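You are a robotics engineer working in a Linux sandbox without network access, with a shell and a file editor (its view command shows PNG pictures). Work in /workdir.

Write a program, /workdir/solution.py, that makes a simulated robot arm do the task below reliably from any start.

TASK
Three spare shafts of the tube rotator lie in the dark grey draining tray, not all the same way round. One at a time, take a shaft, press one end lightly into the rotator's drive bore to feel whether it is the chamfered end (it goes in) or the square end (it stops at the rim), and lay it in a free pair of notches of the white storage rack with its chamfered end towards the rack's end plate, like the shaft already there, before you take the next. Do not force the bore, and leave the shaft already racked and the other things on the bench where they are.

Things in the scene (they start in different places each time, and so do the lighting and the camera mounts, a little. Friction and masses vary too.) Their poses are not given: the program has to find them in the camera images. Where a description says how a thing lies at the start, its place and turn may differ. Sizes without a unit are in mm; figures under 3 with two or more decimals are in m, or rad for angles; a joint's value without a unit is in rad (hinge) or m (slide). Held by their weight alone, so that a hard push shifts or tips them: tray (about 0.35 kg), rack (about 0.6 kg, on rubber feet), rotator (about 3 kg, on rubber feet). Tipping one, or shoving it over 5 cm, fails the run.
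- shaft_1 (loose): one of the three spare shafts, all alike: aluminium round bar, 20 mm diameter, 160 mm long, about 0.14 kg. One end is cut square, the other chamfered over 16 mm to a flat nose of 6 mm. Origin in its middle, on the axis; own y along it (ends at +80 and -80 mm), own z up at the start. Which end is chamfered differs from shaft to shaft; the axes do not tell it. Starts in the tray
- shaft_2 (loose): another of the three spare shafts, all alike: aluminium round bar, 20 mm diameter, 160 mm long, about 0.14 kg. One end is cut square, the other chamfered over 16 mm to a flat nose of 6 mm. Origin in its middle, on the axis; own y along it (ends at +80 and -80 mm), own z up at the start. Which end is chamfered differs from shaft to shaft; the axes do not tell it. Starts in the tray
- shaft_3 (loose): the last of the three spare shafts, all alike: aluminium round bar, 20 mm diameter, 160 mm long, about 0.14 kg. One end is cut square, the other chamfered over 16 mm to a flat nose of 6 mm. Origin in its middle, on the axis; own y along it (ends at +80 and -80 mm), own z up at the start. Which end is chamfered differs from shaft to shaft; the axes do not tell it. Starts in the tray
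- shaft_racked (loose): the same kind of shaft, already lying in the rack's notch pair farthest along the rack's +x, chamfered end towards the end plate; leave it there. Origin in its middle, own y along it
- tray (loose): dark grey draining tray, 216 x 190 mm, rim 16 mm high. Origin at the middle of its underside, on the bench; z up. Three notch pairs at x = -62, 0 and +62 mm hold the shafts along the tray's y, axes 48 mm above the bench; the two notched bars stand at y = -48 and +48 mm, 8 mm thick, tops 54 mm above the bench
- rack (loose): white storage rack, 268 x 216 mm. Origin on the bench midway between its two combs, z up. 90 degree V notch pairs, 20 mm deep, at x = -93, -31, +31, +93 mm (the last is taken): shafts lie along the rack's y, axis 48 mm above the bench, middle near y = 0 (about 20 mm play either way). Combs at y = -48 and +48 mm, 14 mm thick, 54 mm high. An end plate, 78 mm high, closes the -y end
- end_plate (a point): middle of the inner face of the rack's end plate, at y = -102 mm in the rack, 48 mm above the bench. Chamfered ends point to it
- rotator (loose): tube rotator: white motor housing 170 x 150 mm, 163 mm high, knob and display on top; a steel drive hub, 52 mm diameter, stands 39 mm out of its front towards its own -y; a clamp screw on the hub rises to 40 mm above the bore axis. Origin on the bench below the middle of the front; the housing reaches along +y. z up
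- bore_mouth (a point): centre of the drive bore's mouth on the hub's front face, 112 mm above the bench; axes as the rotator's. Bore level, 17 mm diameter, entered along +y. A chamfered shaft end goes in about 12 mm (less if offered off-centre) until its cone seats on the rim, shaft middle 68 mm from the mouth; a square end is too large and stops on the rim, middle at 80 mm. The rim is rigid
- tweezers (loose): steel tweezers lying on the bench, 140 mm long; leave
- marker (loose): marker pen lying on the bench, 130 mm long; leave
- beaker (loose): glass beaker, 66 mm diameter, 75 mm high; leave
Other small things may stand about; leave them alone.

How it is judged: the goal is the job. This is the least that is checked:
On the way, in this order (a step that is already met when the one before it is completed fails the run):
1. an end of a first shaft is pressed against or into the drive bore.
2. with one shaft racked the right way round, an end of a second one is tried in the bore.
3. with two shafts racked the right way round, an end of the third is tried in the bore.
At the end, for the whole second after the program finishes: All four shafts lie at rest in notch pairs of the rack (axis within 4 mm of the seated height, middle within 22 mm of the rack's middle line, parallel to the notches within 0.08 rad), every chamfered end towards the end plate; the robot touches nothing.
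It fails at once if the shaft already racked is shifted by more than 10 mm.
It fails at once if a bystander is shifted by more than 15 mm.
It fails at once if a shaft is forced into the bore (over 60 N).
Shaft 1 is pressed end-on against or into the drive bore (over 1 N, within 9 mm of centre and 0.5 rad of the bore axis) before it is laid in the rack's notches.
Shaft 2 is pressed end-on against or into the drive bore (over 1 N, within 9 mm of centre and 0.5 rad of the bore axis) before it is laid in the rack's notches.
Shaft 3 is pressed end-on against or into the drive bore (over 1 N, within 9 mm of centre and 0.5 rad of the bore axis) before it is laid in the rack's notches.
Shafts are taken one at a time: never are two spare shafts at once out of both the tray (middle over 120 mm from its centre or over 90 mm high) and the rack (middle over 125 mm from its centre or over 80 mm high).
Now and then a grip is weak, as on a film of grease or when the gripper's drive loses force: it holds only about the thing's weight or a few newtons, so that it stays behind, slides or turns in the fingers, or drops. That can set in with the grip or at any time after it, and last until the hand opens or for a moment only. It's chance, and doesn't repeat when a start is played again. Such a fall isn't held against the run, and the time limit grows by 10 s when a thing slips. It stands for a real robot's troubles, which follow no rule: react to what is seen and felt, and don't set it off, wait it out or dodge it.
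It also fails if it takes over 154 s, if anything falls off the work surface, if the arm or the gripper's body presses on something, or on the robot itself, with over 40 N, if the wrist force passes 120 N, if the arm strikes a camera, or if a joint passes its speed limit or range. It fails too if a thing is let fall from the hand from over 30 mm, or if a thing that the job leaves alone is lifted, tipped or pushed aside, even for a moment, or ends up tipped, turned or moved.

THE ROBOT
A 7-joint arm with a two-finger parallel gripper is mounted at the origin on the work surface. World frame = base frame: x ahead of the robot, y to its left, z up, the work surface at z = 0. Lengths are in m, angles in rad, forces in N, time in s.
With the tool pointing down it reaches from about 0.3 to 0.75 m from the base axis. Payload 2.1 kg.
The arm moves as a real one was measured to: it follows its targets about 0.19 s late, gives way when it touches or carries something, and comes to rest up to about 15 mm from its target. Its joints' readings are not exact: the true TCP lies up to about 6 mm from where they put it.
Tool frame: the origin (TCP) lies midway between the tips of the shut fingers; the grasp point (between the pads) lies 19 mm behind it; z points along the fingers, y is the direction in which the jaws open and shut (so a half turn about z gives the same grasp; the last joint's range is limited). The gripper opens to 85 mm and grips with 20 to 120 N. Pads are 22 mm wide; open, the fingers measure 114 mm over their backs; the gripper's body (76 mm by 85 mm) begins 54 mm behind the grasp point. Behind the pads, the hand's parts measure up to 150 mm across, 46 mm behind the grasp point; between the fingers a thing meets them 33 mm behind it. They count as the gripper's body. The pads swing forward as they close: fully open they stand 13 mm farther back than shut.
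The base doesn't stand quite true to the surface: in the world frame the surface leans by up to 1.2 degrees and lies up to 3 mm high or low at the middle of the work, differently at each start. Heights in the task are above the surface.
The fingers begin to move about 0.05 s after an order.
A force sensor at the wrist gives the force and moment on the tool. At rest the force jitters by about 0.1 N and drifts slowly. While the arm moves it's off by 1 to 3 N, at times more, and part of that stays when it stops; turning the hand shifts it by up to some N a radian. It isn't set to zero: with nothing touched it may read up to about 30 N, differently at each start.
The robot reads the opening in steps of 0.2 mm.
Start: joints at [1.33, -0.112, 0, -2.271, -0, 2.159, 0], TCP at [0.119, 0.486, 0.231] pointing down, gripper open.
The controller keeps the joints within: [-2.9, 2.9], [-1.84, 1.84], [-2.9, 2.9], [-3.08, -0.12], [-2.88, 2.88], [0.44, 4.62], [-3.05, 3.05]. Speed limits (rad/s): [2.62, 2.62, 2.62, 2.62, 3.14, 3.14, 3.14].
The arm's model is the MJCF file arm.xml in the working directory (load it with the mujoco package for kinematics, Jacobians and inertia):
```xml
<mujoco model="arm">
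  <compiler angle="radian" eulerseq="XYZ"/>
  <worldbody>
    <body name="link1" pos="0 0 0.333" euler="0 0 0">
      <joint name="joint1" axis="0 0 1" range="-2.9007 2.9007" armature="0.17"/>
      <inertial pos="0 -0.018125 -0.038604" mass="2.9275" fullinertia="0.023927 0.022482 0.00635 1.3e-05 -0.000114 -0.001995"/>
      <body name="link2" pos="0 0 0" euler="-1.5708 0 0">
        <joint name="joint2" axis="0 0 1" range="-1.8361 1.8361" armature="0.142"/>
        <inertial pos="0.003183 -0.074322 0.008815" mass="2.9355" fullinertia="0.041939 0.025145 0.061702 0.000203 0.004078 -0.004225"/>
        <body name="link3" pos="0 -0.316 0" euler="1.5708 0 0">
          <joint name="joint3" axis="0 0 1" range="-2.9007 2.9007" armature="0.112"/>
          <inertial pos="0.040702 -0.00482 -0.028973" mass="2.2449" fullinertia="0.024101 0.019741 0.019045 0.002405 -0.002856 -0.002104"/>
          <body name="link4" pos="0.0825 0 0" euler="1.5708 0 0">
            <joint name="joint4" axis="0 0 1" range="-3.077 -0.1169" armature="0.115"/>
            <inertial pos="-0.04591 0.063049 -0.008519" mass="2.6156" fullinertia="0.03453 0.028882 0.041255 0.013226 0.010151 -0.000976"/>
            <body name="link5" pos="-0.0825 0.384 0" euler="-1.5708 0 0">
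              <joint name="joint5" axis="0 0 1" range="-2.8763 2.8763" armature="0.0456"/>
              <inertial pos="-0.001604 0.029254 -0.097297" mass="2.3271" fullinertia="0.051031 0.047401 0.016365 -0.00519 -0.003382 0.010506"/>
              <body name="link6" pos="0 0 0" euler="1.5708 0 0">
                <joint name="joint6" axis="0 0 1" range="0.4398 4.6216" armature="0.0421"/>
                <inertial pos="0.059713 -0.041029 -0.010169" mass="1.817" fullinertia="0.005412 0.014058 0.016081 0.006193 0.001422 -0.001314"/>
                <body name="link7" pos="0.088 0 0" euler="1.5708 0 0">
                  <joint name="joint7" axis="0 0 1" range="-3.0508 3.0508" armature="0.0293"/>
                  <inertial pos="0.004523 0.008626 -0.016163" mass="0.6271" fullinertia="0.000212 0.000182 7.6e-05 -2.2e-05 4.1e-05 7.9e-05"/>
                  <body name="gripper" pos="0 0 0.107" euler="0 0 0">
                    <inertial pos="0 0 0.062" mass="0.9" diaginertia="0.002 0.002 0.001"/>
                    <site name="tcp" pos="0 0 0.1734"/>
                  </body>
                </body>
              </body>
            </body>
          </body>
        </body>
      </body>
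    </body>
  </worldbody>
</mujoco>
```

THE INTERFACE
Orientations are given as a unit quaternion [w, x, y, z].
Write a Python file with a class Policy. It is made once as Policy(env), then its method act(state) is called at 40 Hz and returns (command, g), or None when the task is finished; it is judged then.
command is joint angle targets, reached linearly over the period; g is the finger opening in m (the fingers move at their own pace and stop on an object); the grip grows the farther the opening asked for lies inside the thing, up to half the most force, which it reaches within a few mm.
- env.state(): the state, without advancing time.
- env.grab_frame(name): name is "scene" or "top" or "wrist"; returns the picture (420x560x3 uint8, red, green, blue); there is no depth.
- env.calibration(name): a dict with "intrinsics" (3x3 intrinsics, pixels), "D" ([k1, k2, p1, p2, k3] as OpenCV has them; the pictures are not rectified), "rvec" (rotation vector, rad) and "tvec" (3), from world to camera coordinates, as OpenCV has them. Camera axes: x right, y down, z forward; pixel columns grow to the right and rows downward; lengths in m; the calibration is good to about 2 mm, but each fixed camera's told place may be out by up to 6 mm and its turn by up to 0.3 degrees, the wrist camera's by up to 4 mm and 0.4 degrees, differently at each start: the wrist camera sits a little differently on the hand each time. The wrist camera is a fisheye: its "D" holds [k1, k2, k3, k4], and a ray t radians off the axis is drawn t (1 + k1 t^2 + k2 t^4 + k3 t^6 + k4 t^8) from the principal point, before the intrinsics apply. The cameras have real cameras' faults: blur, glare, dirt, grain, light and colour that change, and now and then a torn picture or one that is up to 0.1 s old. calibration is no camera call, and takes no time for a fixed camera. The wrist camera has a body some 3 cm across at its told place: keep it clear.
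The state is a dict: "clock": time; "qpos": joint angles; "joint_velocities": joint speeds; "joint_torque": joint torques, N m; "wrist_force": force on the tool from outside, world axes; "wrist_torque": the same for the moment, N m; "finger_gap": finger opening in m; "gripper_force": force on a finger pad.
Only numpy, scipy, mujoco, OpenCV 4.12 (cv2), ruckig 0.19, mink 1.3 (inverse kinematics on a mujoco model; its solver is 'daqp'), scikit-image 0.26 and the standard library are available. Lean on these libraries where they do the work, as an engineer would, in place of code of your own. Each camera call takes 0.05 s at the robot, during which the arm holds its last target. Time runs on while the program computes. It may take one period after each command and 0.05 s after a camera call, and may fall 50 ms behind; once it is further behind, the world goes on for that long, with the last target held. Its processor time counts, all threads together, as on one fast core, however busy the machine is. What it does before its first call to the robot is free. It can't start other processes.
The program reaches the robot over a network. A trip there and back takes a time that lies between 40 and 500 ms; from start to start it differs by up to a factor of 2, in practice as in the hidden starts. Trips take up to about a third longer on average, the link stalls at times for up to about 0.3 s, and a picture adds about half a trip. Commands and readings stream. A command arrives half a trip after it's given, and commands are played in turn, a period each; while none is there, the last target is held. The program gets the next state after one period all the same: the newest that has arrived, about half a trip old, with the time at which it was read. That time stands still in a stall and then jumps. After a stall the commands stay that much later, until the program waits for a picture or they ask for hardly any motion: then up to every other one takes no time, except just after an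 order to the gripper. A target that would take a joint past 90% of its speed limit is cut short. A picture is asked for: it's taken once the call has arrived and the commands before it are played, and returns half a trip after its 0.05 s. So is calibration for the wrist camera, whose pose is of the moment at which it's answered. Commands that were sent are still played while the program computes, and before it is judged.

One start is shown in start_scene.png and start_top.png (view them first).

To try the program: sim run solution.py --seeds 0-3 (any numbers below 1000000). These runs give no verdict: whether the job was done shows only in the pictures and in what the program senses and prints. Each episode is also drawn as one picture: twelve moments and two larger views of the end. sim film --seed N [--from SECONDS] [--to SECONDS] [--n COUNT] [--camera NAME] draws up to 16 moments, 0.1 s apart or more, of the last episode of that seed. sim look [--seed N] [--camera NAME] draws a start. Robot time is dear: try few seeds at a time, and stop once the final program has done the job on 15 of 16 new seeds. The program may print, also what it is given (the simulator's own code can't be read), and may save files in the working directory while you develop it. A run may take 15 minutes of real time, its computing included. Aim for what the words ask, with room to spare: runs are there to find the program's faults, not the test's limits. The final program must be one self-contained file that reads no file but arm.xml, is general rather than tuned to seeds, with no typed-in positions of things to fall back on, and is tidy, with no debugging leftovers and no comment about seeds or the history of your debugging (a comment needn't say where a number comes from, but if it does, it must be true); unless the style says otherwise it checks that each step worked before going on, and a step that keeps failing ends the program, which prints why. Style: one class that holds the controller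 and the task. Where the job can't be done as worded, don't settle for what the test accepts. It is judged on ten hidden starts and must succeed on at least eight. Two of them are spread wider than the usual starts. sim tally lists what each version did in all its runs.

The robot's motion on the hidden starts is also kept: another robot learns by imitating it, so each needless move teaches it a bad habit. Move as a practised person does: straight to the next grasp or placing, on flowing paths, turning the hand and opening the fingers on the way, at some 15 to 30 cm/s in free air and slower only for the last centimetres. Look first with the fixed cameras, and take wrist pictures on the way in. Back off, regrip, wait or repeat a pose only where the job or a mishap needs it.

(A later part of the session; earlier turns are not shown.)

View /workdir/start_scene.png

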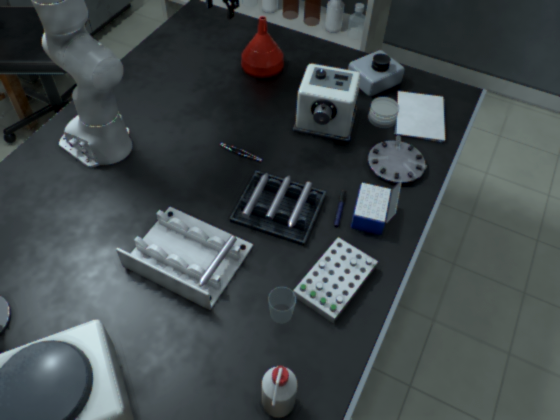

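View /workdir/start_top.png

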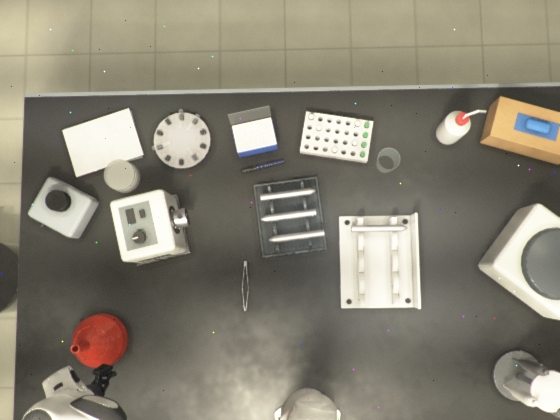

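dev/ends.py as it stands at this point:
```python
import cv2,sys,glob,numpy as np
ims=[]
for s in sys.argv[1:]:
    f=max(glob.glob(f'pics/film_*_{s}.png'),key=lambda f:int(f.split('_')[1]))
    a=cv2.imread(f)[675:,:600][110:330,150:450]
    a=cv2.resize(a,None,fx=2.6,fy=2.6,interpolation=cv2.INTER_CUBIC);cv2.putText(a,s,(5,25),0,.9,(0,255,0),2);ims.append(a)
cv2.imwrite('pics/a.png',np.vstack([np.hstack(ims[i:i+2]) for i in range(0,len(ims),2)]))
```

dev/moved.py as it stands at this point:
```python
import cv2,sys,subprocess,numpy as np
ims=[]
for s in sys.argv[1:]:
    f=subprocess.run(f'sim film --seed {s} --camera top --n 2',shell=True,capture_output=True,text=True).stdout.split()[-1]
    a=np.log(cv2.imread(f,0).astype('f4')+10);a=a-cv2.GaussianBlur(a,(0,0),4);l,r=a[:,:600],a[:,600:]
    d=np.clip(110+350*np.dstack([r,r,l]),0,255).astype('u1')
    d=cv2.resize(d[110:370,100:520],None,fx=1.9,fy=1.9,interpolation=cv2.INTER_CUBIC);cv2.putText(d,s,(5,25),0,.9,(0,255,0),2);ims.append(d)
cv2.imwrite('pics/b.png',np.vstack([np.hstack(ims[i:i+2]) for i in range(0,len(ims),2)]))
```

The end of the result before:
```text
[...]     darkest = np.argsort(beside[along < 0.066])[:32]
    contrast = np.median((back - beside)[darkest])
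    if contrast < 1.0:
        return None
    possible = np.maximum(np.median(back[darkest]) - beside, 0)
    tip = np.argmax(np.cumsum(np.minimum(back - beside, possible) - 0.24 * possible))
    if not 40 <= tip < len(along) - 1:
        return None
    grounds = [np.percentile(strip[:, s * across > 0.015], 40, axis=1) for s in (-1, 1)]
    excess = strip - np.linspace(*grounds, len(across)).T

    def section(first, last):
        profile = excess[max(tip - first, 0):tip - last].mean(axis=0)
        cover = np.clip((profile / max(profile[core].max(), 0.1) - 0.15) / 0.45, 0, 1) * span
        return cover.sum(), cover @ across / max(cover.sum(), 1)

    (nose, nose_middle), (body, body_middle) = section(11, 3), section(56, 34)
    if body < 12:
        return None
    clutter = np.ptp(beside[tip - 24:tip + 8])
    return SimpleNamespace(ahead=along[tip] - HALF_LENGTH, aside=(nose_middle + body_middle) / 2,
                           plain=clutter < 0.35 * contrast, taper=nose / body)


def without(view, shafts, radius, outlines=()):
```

```bash
cd /workdir && awk 'length>120' solution.py; md5sum solution.py; sim run solution.py --seeds 130-135 | grep -v drawn; sim tally | tail -1; python dev/ends.py 130 131 132 133 134 135
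```

View /workdir/pics/a.png

```text
51e9d45a571c743287f1c740d105f51c  solution.py
seed 130: ran (58.07 s, 0.48 s of it while the program computed)
  peaks (forces smoothed over 0.04 s; joint_speed as a share of its limit): {'wrist_N': 9.52, 'joint_speed': 0.7}
seed 131: ran (51.8 s, 0.46 s of it while the program computed)
  peaks (forces smoothed over 0.04 s; joint_speed as a share of its limit): {'wrist_N': 11.35, 'joint_speed': 0.72}
seed 132: ran (61.16 s, 0.33 s of it while the program computed)
  peaks (forces smoothed over 0.04 s; joint_speed as a share of its limit): {'wrist_N': 10.1, 'joint_speed': 0.66}
seed 133: ran (47.25 s, 0.44 s of it while the program computed)
  peaks (forces smoothed over 0.04 s; joint_speed as a share of its limit): {'wrist_N': 9.51, 'joint_speed': 0.66}
seed 134: ran (49.54 s, 0.38 s of it while the program computed)
  peaks (forces smoothed over 0.04 s; joint_speed as a share of its limit): {'wrist_N': 10.21, 'joint_speed': 0.71}
seed 135: ran (57.31 s, 0.53 s of it while the program computed)
  peaks (forces smoothed over 0.04 s; joint_speed as a share of its limit): {'wrist_N': 10.59, 'joint_speed': 0.68}
6 run
version 19, solution.py as it stands: 6 runs, on seeds 130-135; peak wrist force 11 N, highest fall 0 mm, largest shift of a thing to be left alone 8 mm
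```

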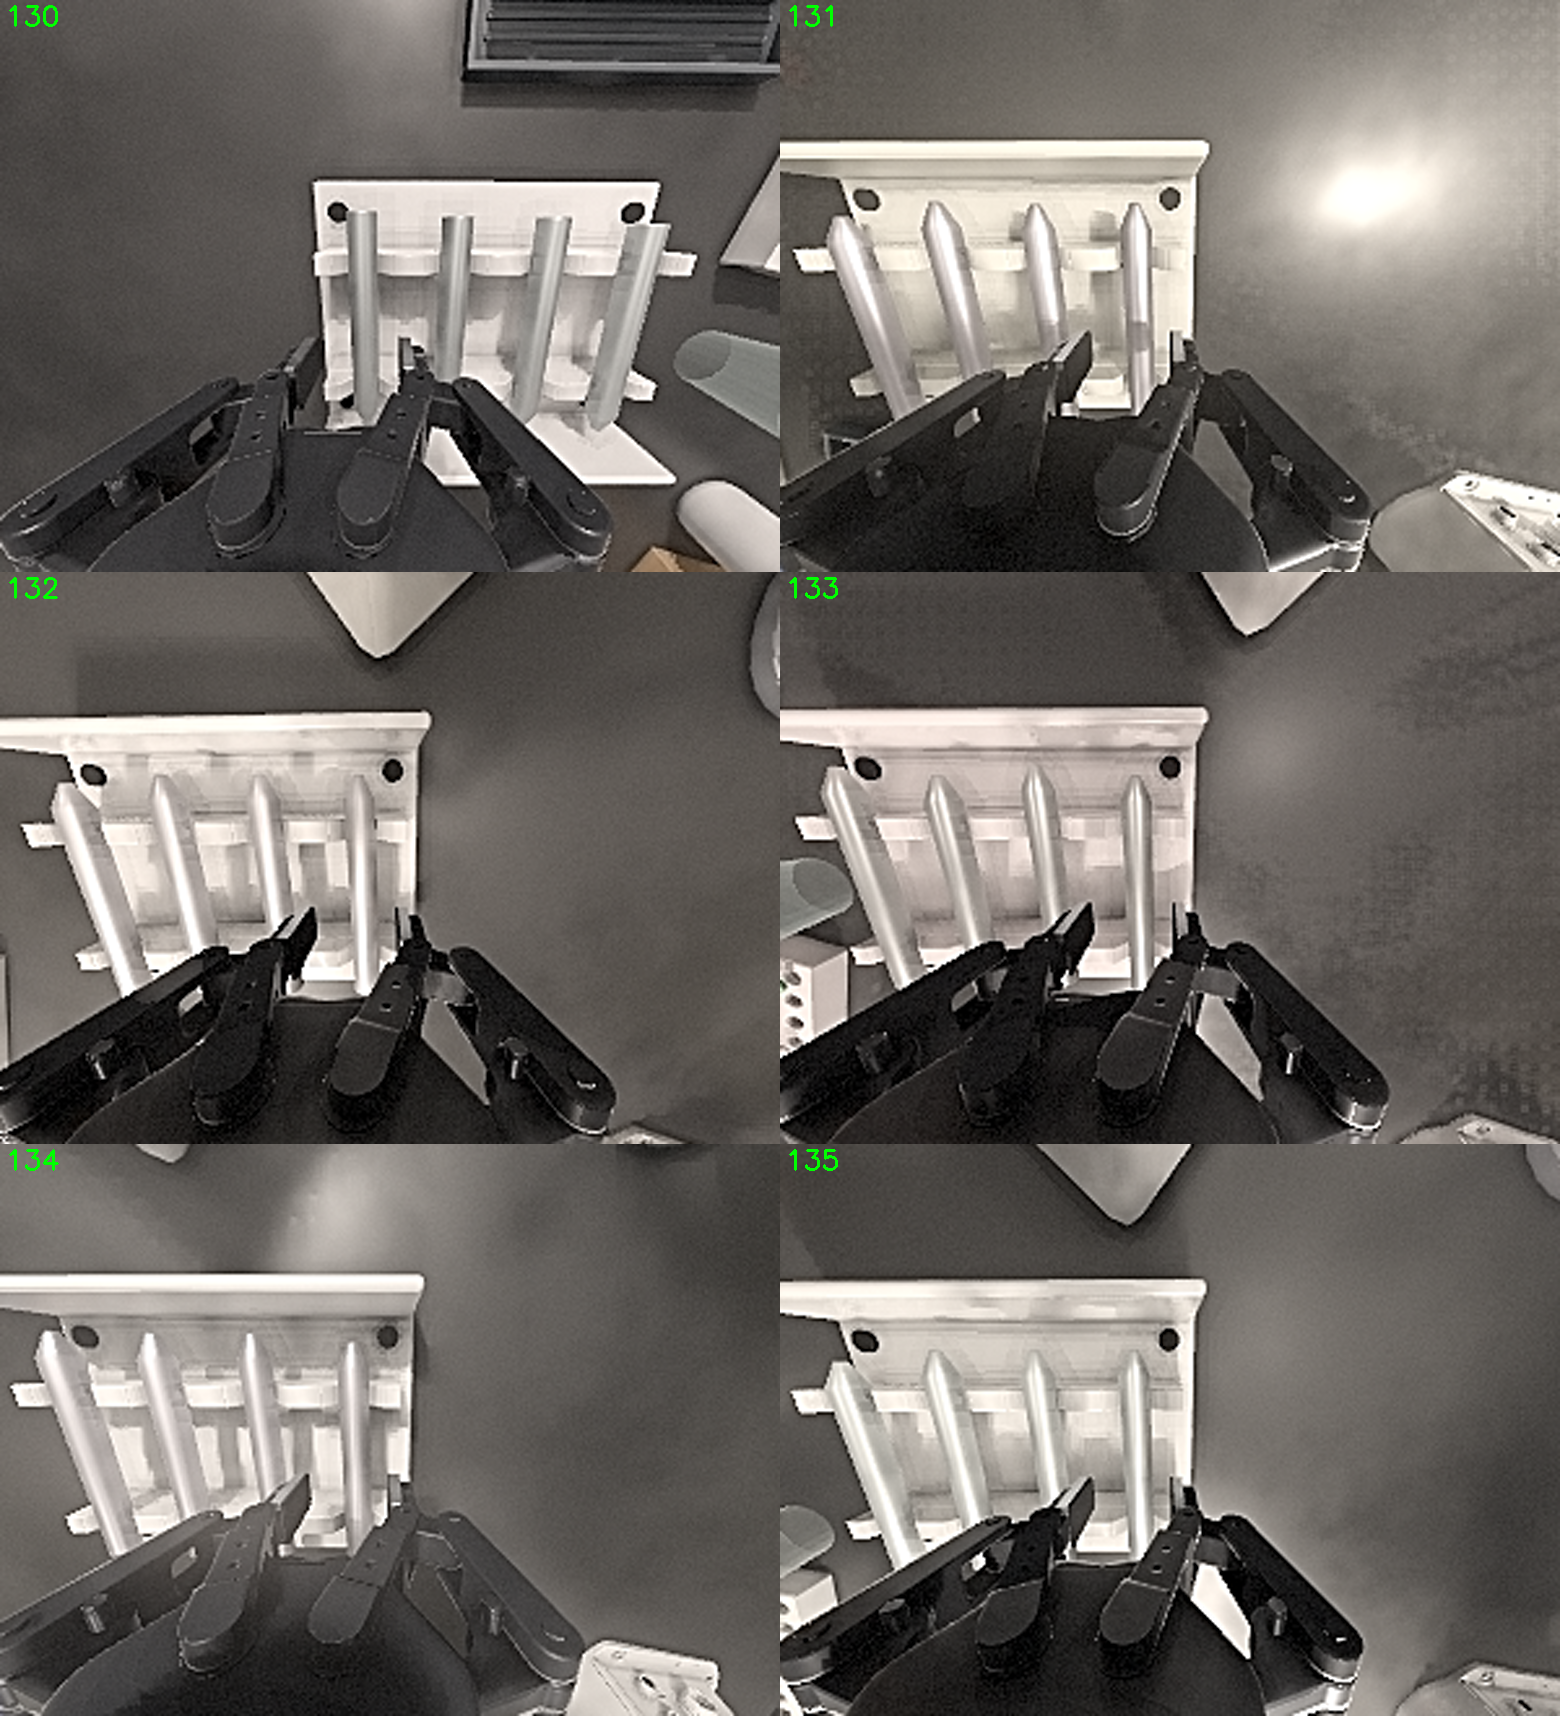

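```bash
cd /workdir && sim run solution.py --seeds 136-141 | grep -v drawn; sim tally | tail -1; python dev/ends.py 136 137 138 139 140 141
```

View /workdir/pics/a.png

```text
seed 136: ran (53.95 s, 0.42 s of it while the program computed)
  peaks (forces smoothed over 0.04 s; joint_speed as a share of its limit): {'wrist_N': 10.63, 'joint_speed': 0.68}
seed 137: ran (60.08 s, 0.44 s of it while the program computed)
  peaks (forces smoothed over 0.04 s; joint_speed as a share of its limit): {'wrist_N': 10.32, 'joint_speed': 0.65}
seed 138: ran (49.85 s, 0.46 s of it while the program computed)
  peaks (forces smoothed over 0.04 s; joint_speed as a share of its limit): {'wrist_N': 10.33, 'joint_speed': 0.7}
seed 139: ran (53.34 s, 0.41 s of it while the program computed)
  peaks (forces smoothed over 0.04 s; joint_speed as a share of its limit): {'wrist_N': 10.44, 'joint_speed': 0.7}
seed 140: ran (52.55 s, 0.46 s of it while the program computed)
  peaks (forces smoothed over 0.04 s; joint_speed as a share of its limit): {'wrist_N': 11.55, 'joint_speed': 0.7}
seed 141: ran (51.62 s, 0.49 s of it while the program computed)
  peaks (forces smoothed over 0.04 s; joint_speed as a share of its limit): {'wrist_N': 9.49, 'joint_speed': 0.67}
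6 run
version 19, solution.py as it stands: 12 runs, on seeds 130-141; peak wrist force 12 N, highest fall 0 mm, largest shift of a thing to be left alone 9 mm
```

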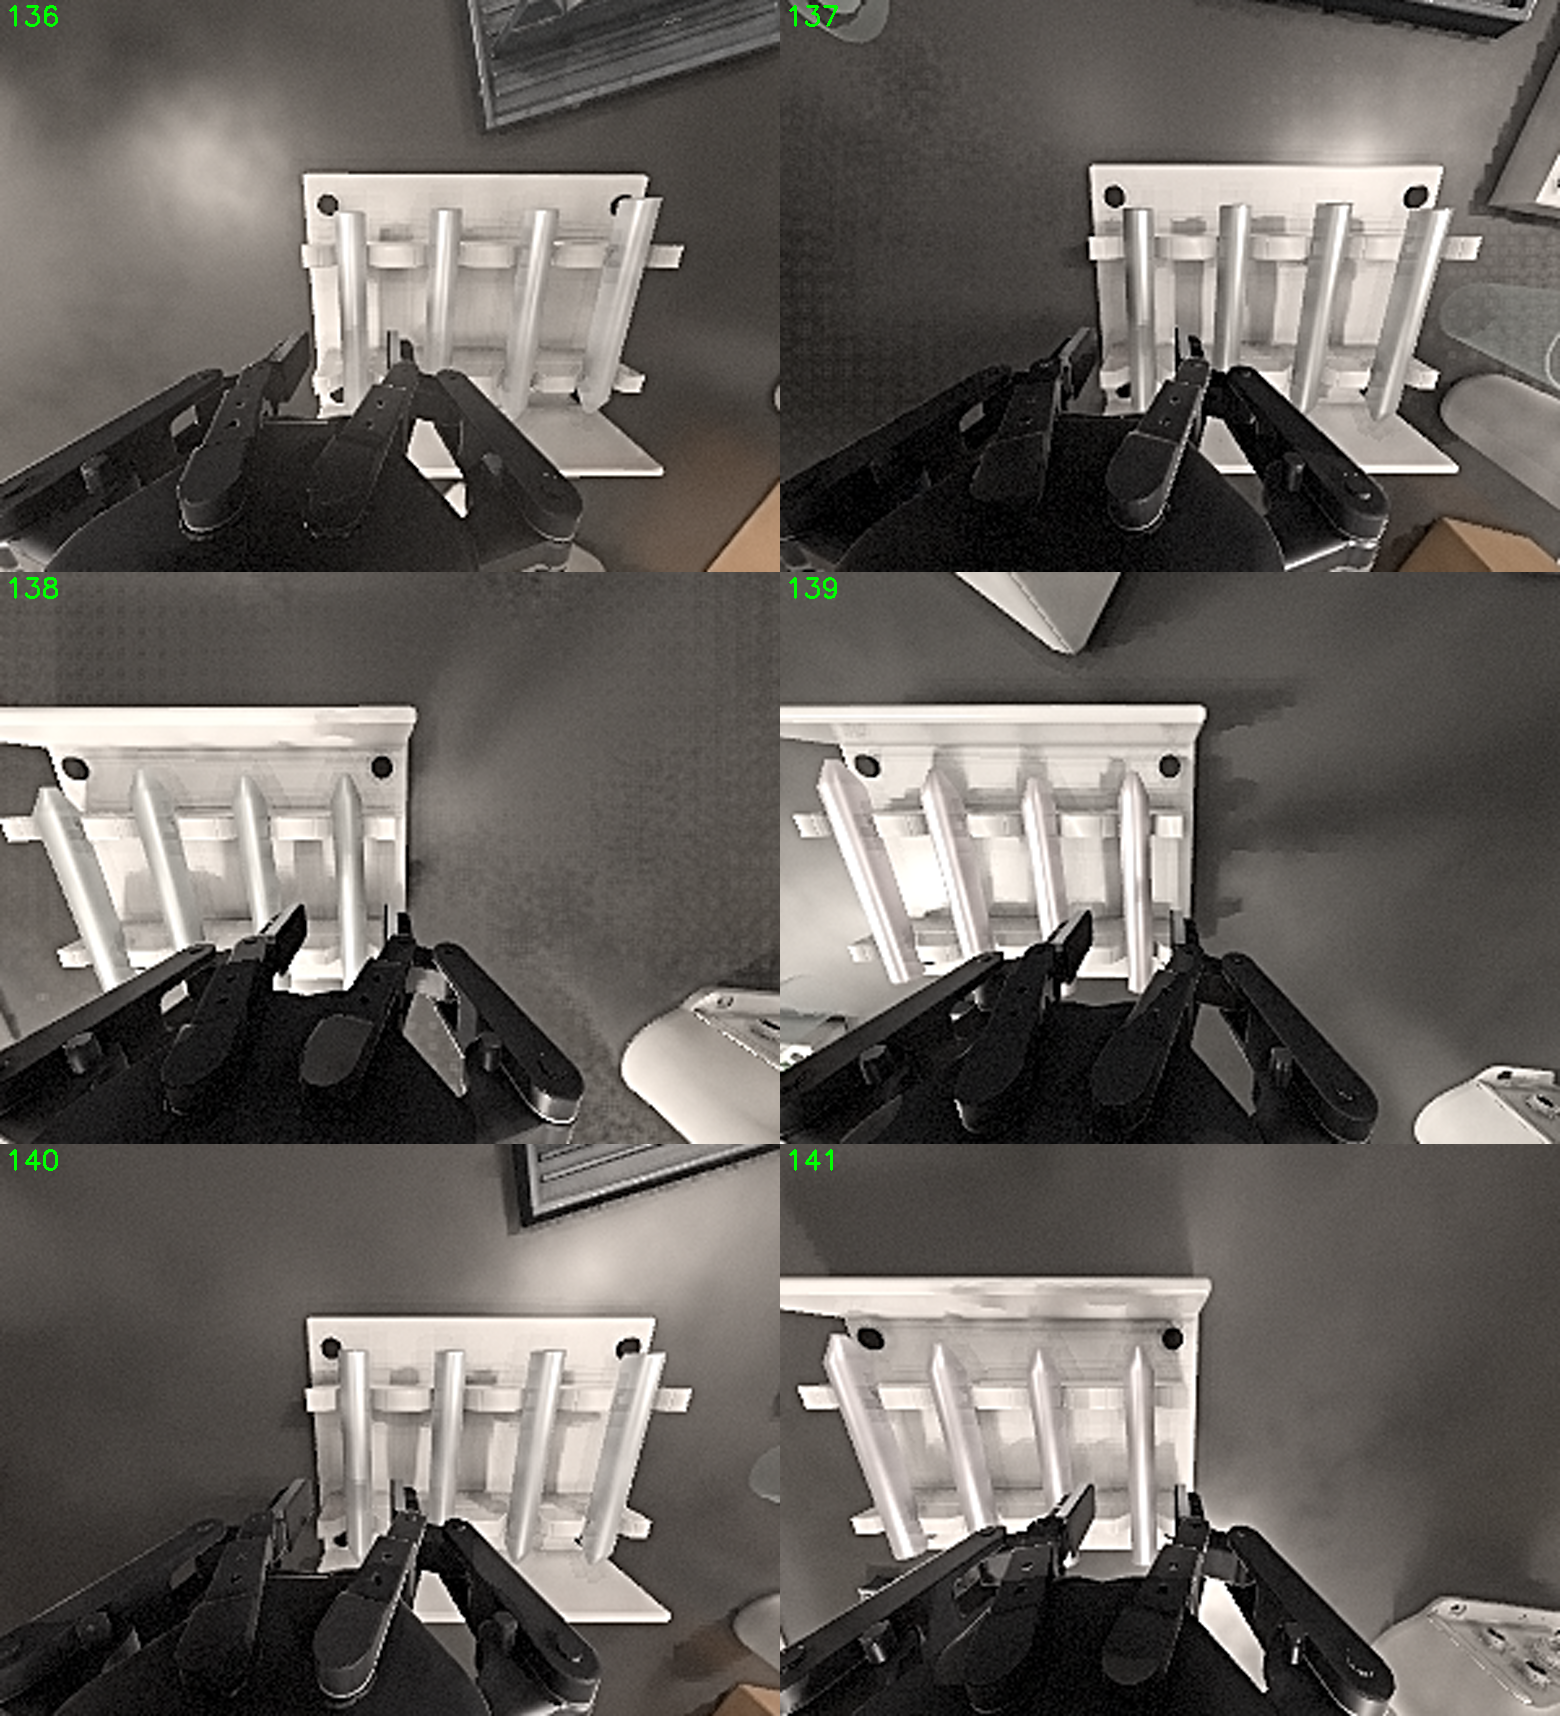

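```bash
cd /workdir && sim run solution.py --seeds 142-145 | grep -v drawn; sim tally | tail -1; python dev/ends.py 142 143 144 145; python dev/moved.py 130 131 132 133 134 135 136 137; cp pics/b.png pics/c.png;  python dev/moved.py 138 139 140 141 142 143 144 145
```

View /workdir/pics/a.png

View /workdir/pics/c.png

View /workdir/pics/b.png

```text
seed 142: ran (60.09 s, 0.38 s of it while the program computed)
  peaks (forces smoothed over 0.04 s; joint_speed as a share of its limit): {'wrist_N': 10.34, 'joint_speed': 0.71}
seed 143: ran (49.62 s, 0.5 s of it while the program computed)
  peaks (forces smoothed over 0.04 s; joint_speed as a share of its limit): {'wrist_N': 9.94, 'joint_speed': 0.71}
seed 144: ran (57.63 s, 0.47 s of it while the program computed)
  peaks (forces smoothed over 0.04 s; joint_speed as a share of its limit): {'wrist_N': 9.73, 'joint_speed': 0.65}
seed 145: ran (57.78 s, 0.46 s of it while the program computed)
  peaks (forces smoothed over 0.04 s; joint_speed as a share of its limit): {'wrist_N': 9.76, 'joint_speed': 0.64}
4 run
version 19, solution.py as it stands: 16 runs, on seeds 130-145; peak wrist force 12 N, highest fall 0 mm, largest shift of a thing to be left alone 9 mm
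```

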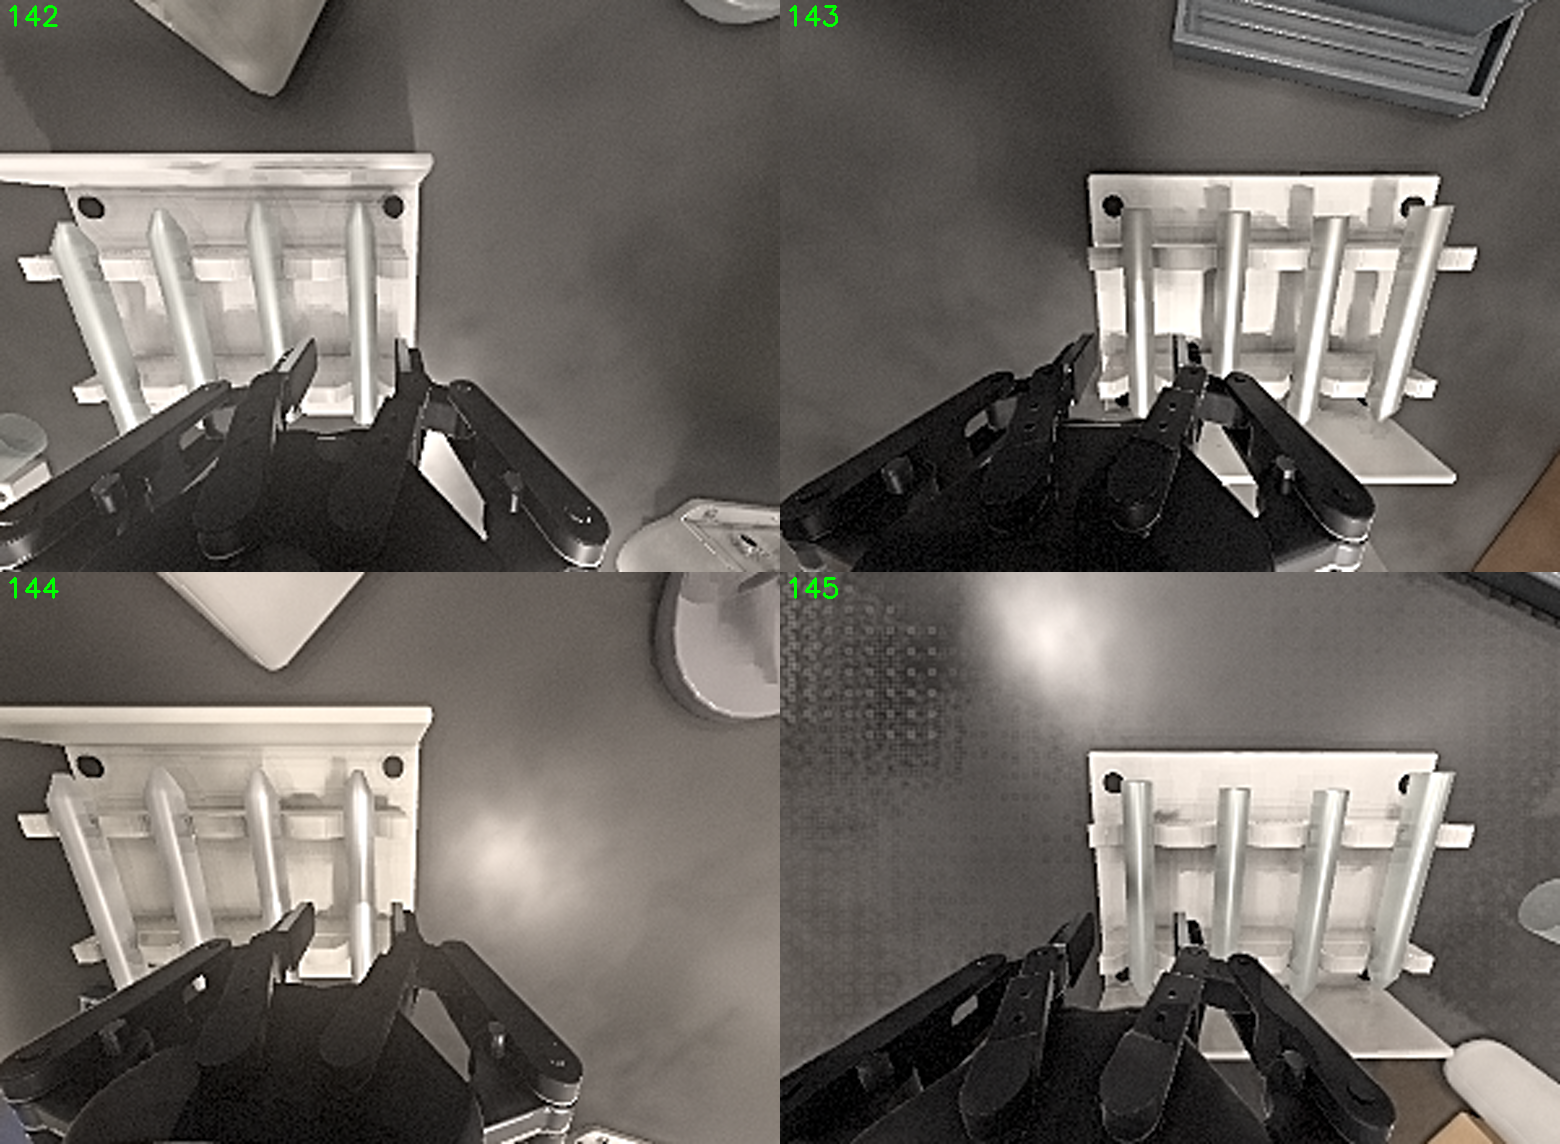

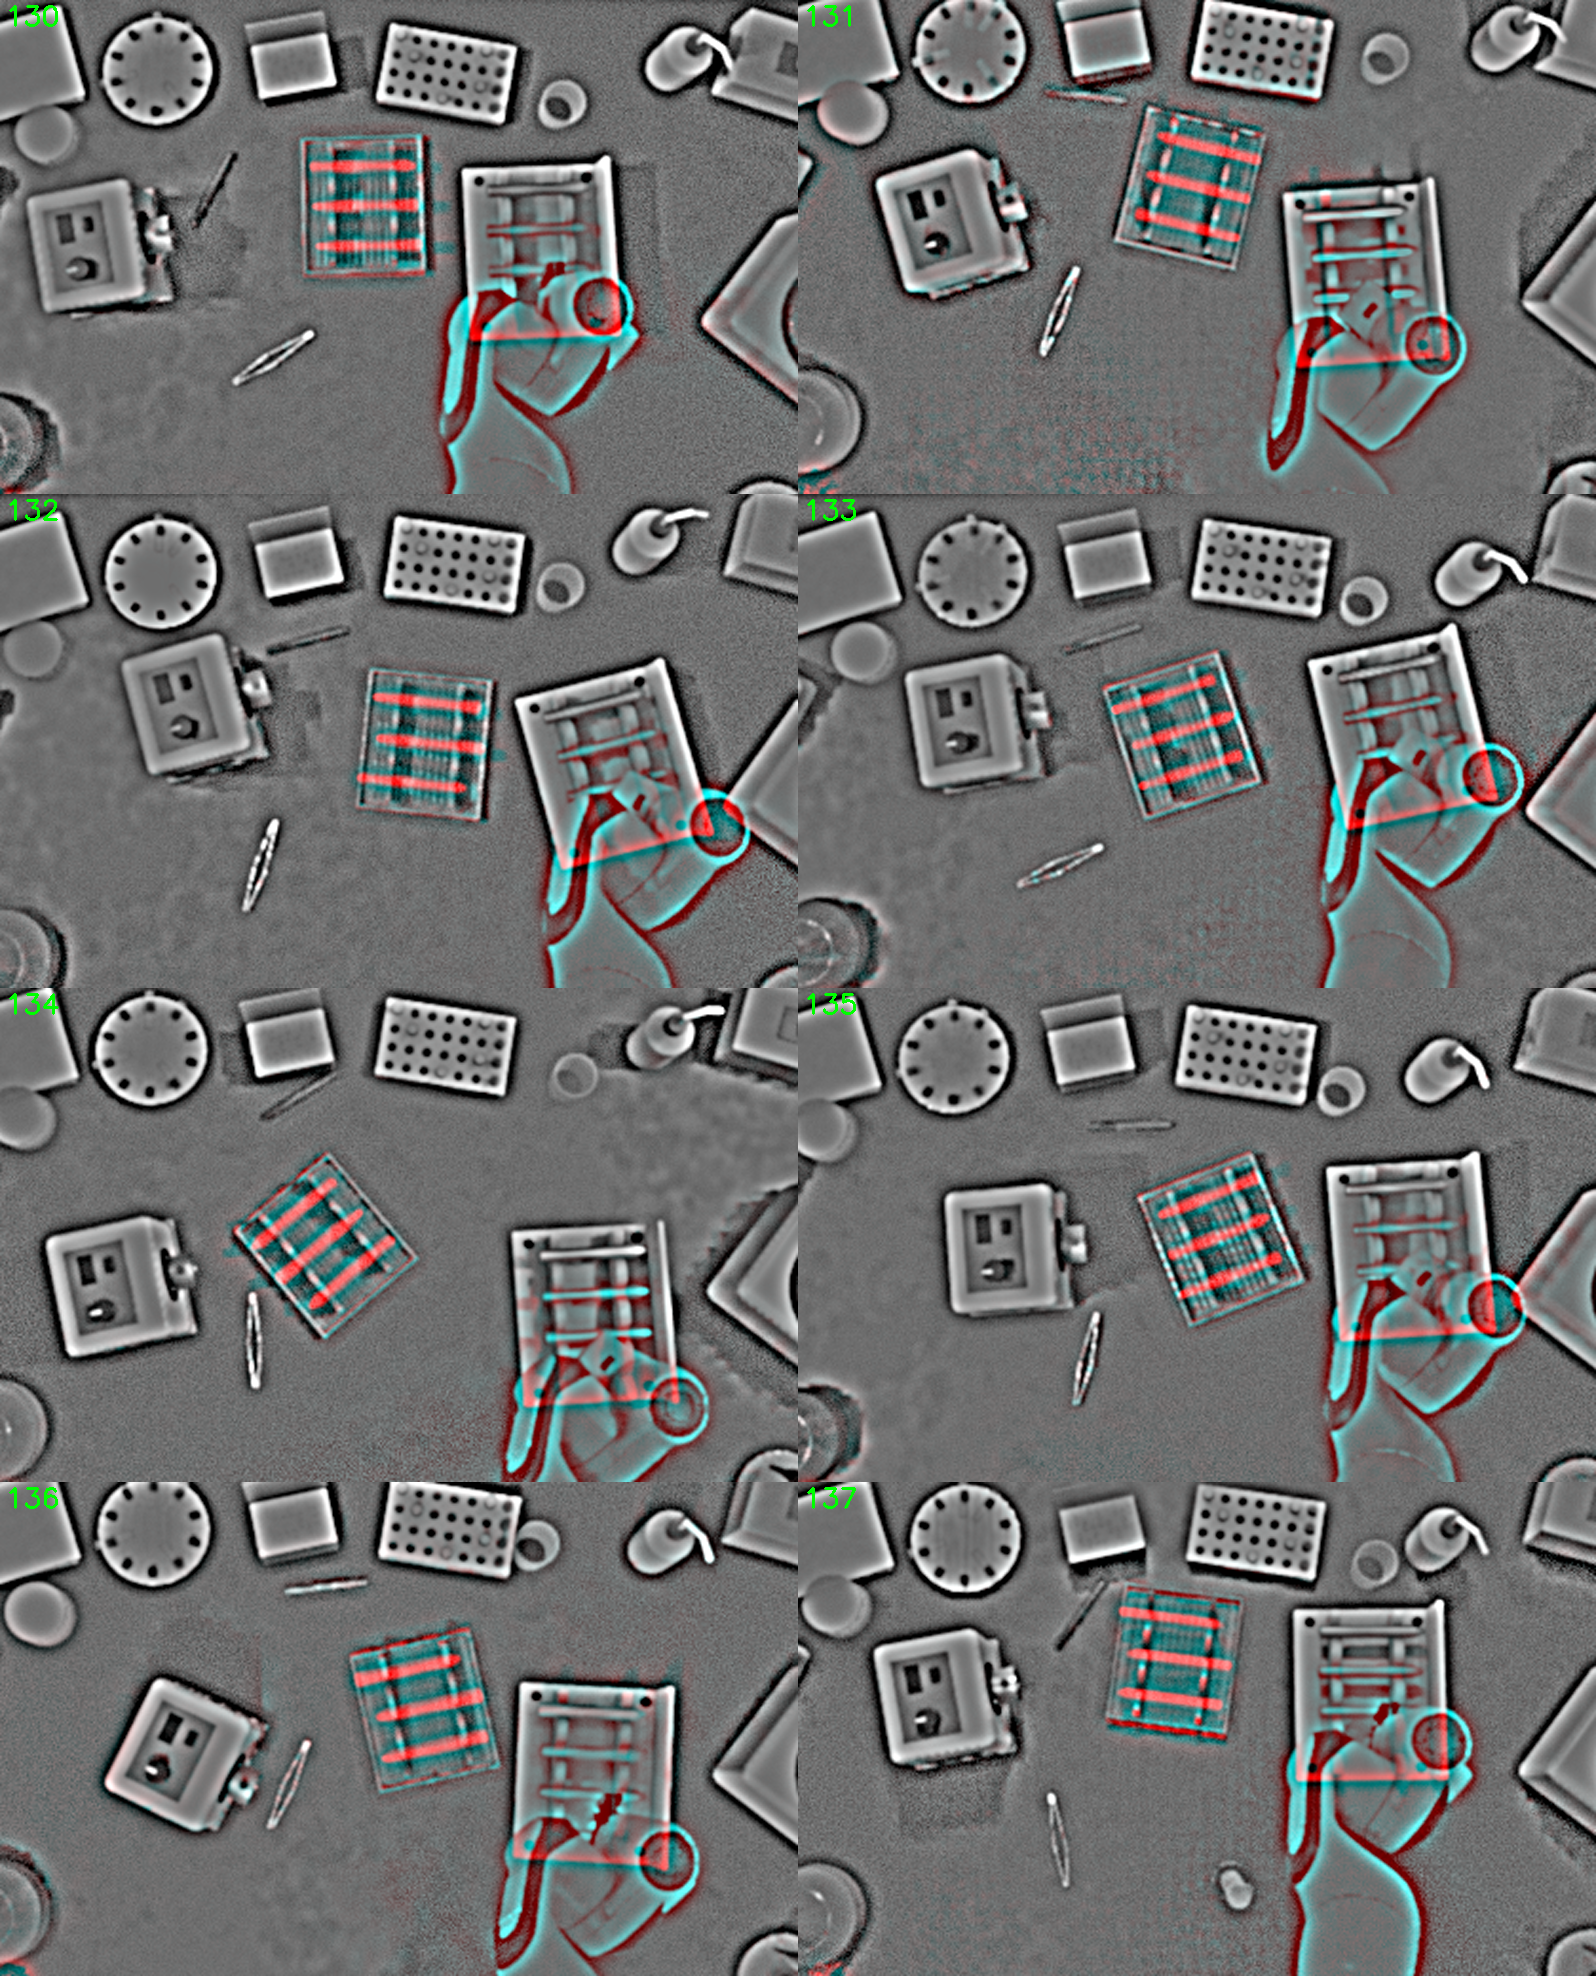

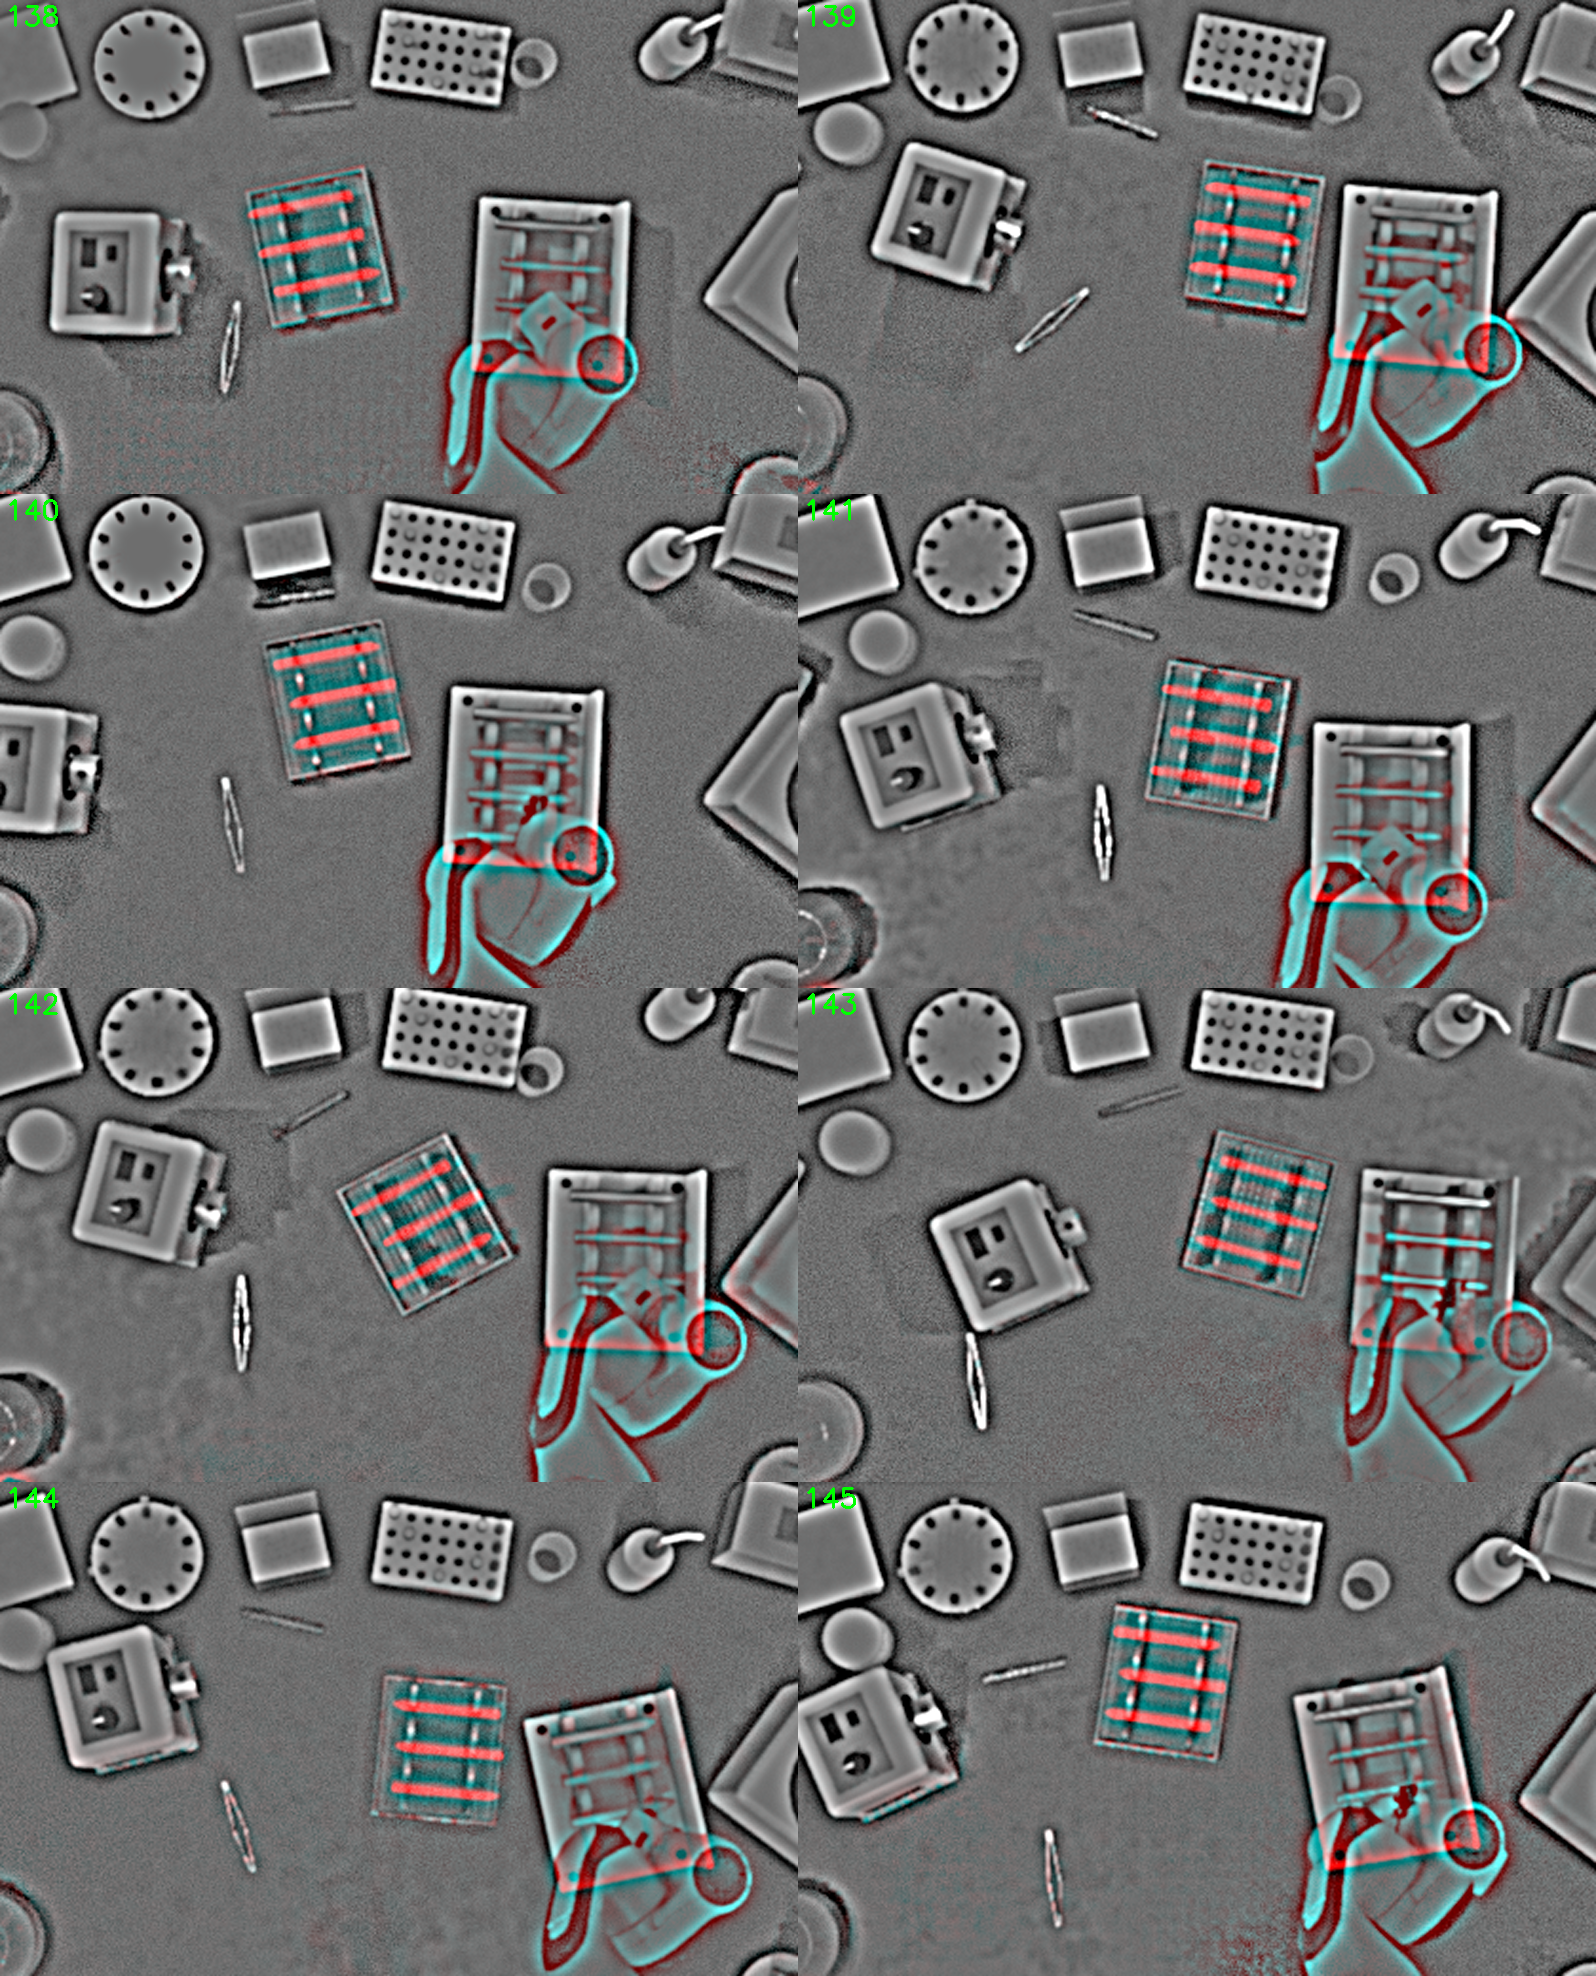

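```bash
cd /workdir && md5sum solution.py; wc -l solution.py; grep -n -i -E "print|seed|open\(|pickle|debug|#D|^class |xml" solution.py; sim tally | tail -9
```

```text
51e9d45a571c743287f1c740d105f51c  solution.py
1141 solution.py
462:class Policy:
467:        self.model = mujoco.MjModel.from_xml_path("arm.xml")
496:            print(f"Giving up: {reason}")
version 11, solution.py: 10 runs, on seeds 100-109; peak wrist force 12 N, highest fall 0 mm, largest shift of a thing to be left alone 9 mm
version 12, solution.py: 6 runs, on seeds 110-115; peak wrist force 11 N, highest fall 0 mm, largest shift of a thing to be left alone 8 mm
version 13, dev/run.py: 2 runs, on seeds 112-113; peak wrist force 11 N, highest fall 0 mm, largest shift of a thing to be left alone 9 mm
version 14, dev/run.py: 2 runs, on seeds 105,113; peak wrist force 12 N, highest fall 0 mm, largest shift of a thing to be left alone 4 mm
version 15, solution.py: 6 runs, on seeds 120-125; peak wrist force 12 N, highest fall 0 mm, largest shift of a thing to be left alone 6 mm
version 16, dev/run.py: 1 runs, on seeds 120; peak wrist force 2 N, highest fall 0 mm, largest shift of a thing to be left alone 0 mm
version 17, dev/run.py: 1 runs, on seeds 120; peak wrist force 11 N, highest fall 0 mm, largest shift of a thing to be left alone 1 mm
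version 18, dev/runblind.py: 1 runs, on seeds 32; peak wrist force 9 N, highest fall 0 mm, largest shift of a thing to be left alone 2 mm
version 19, solution.py as it stands: 16 runs, on seeds 130-145; peak wrist force 12 N, highest fall 0 mm, largest shift of a thing to be left alone 9 mm
```

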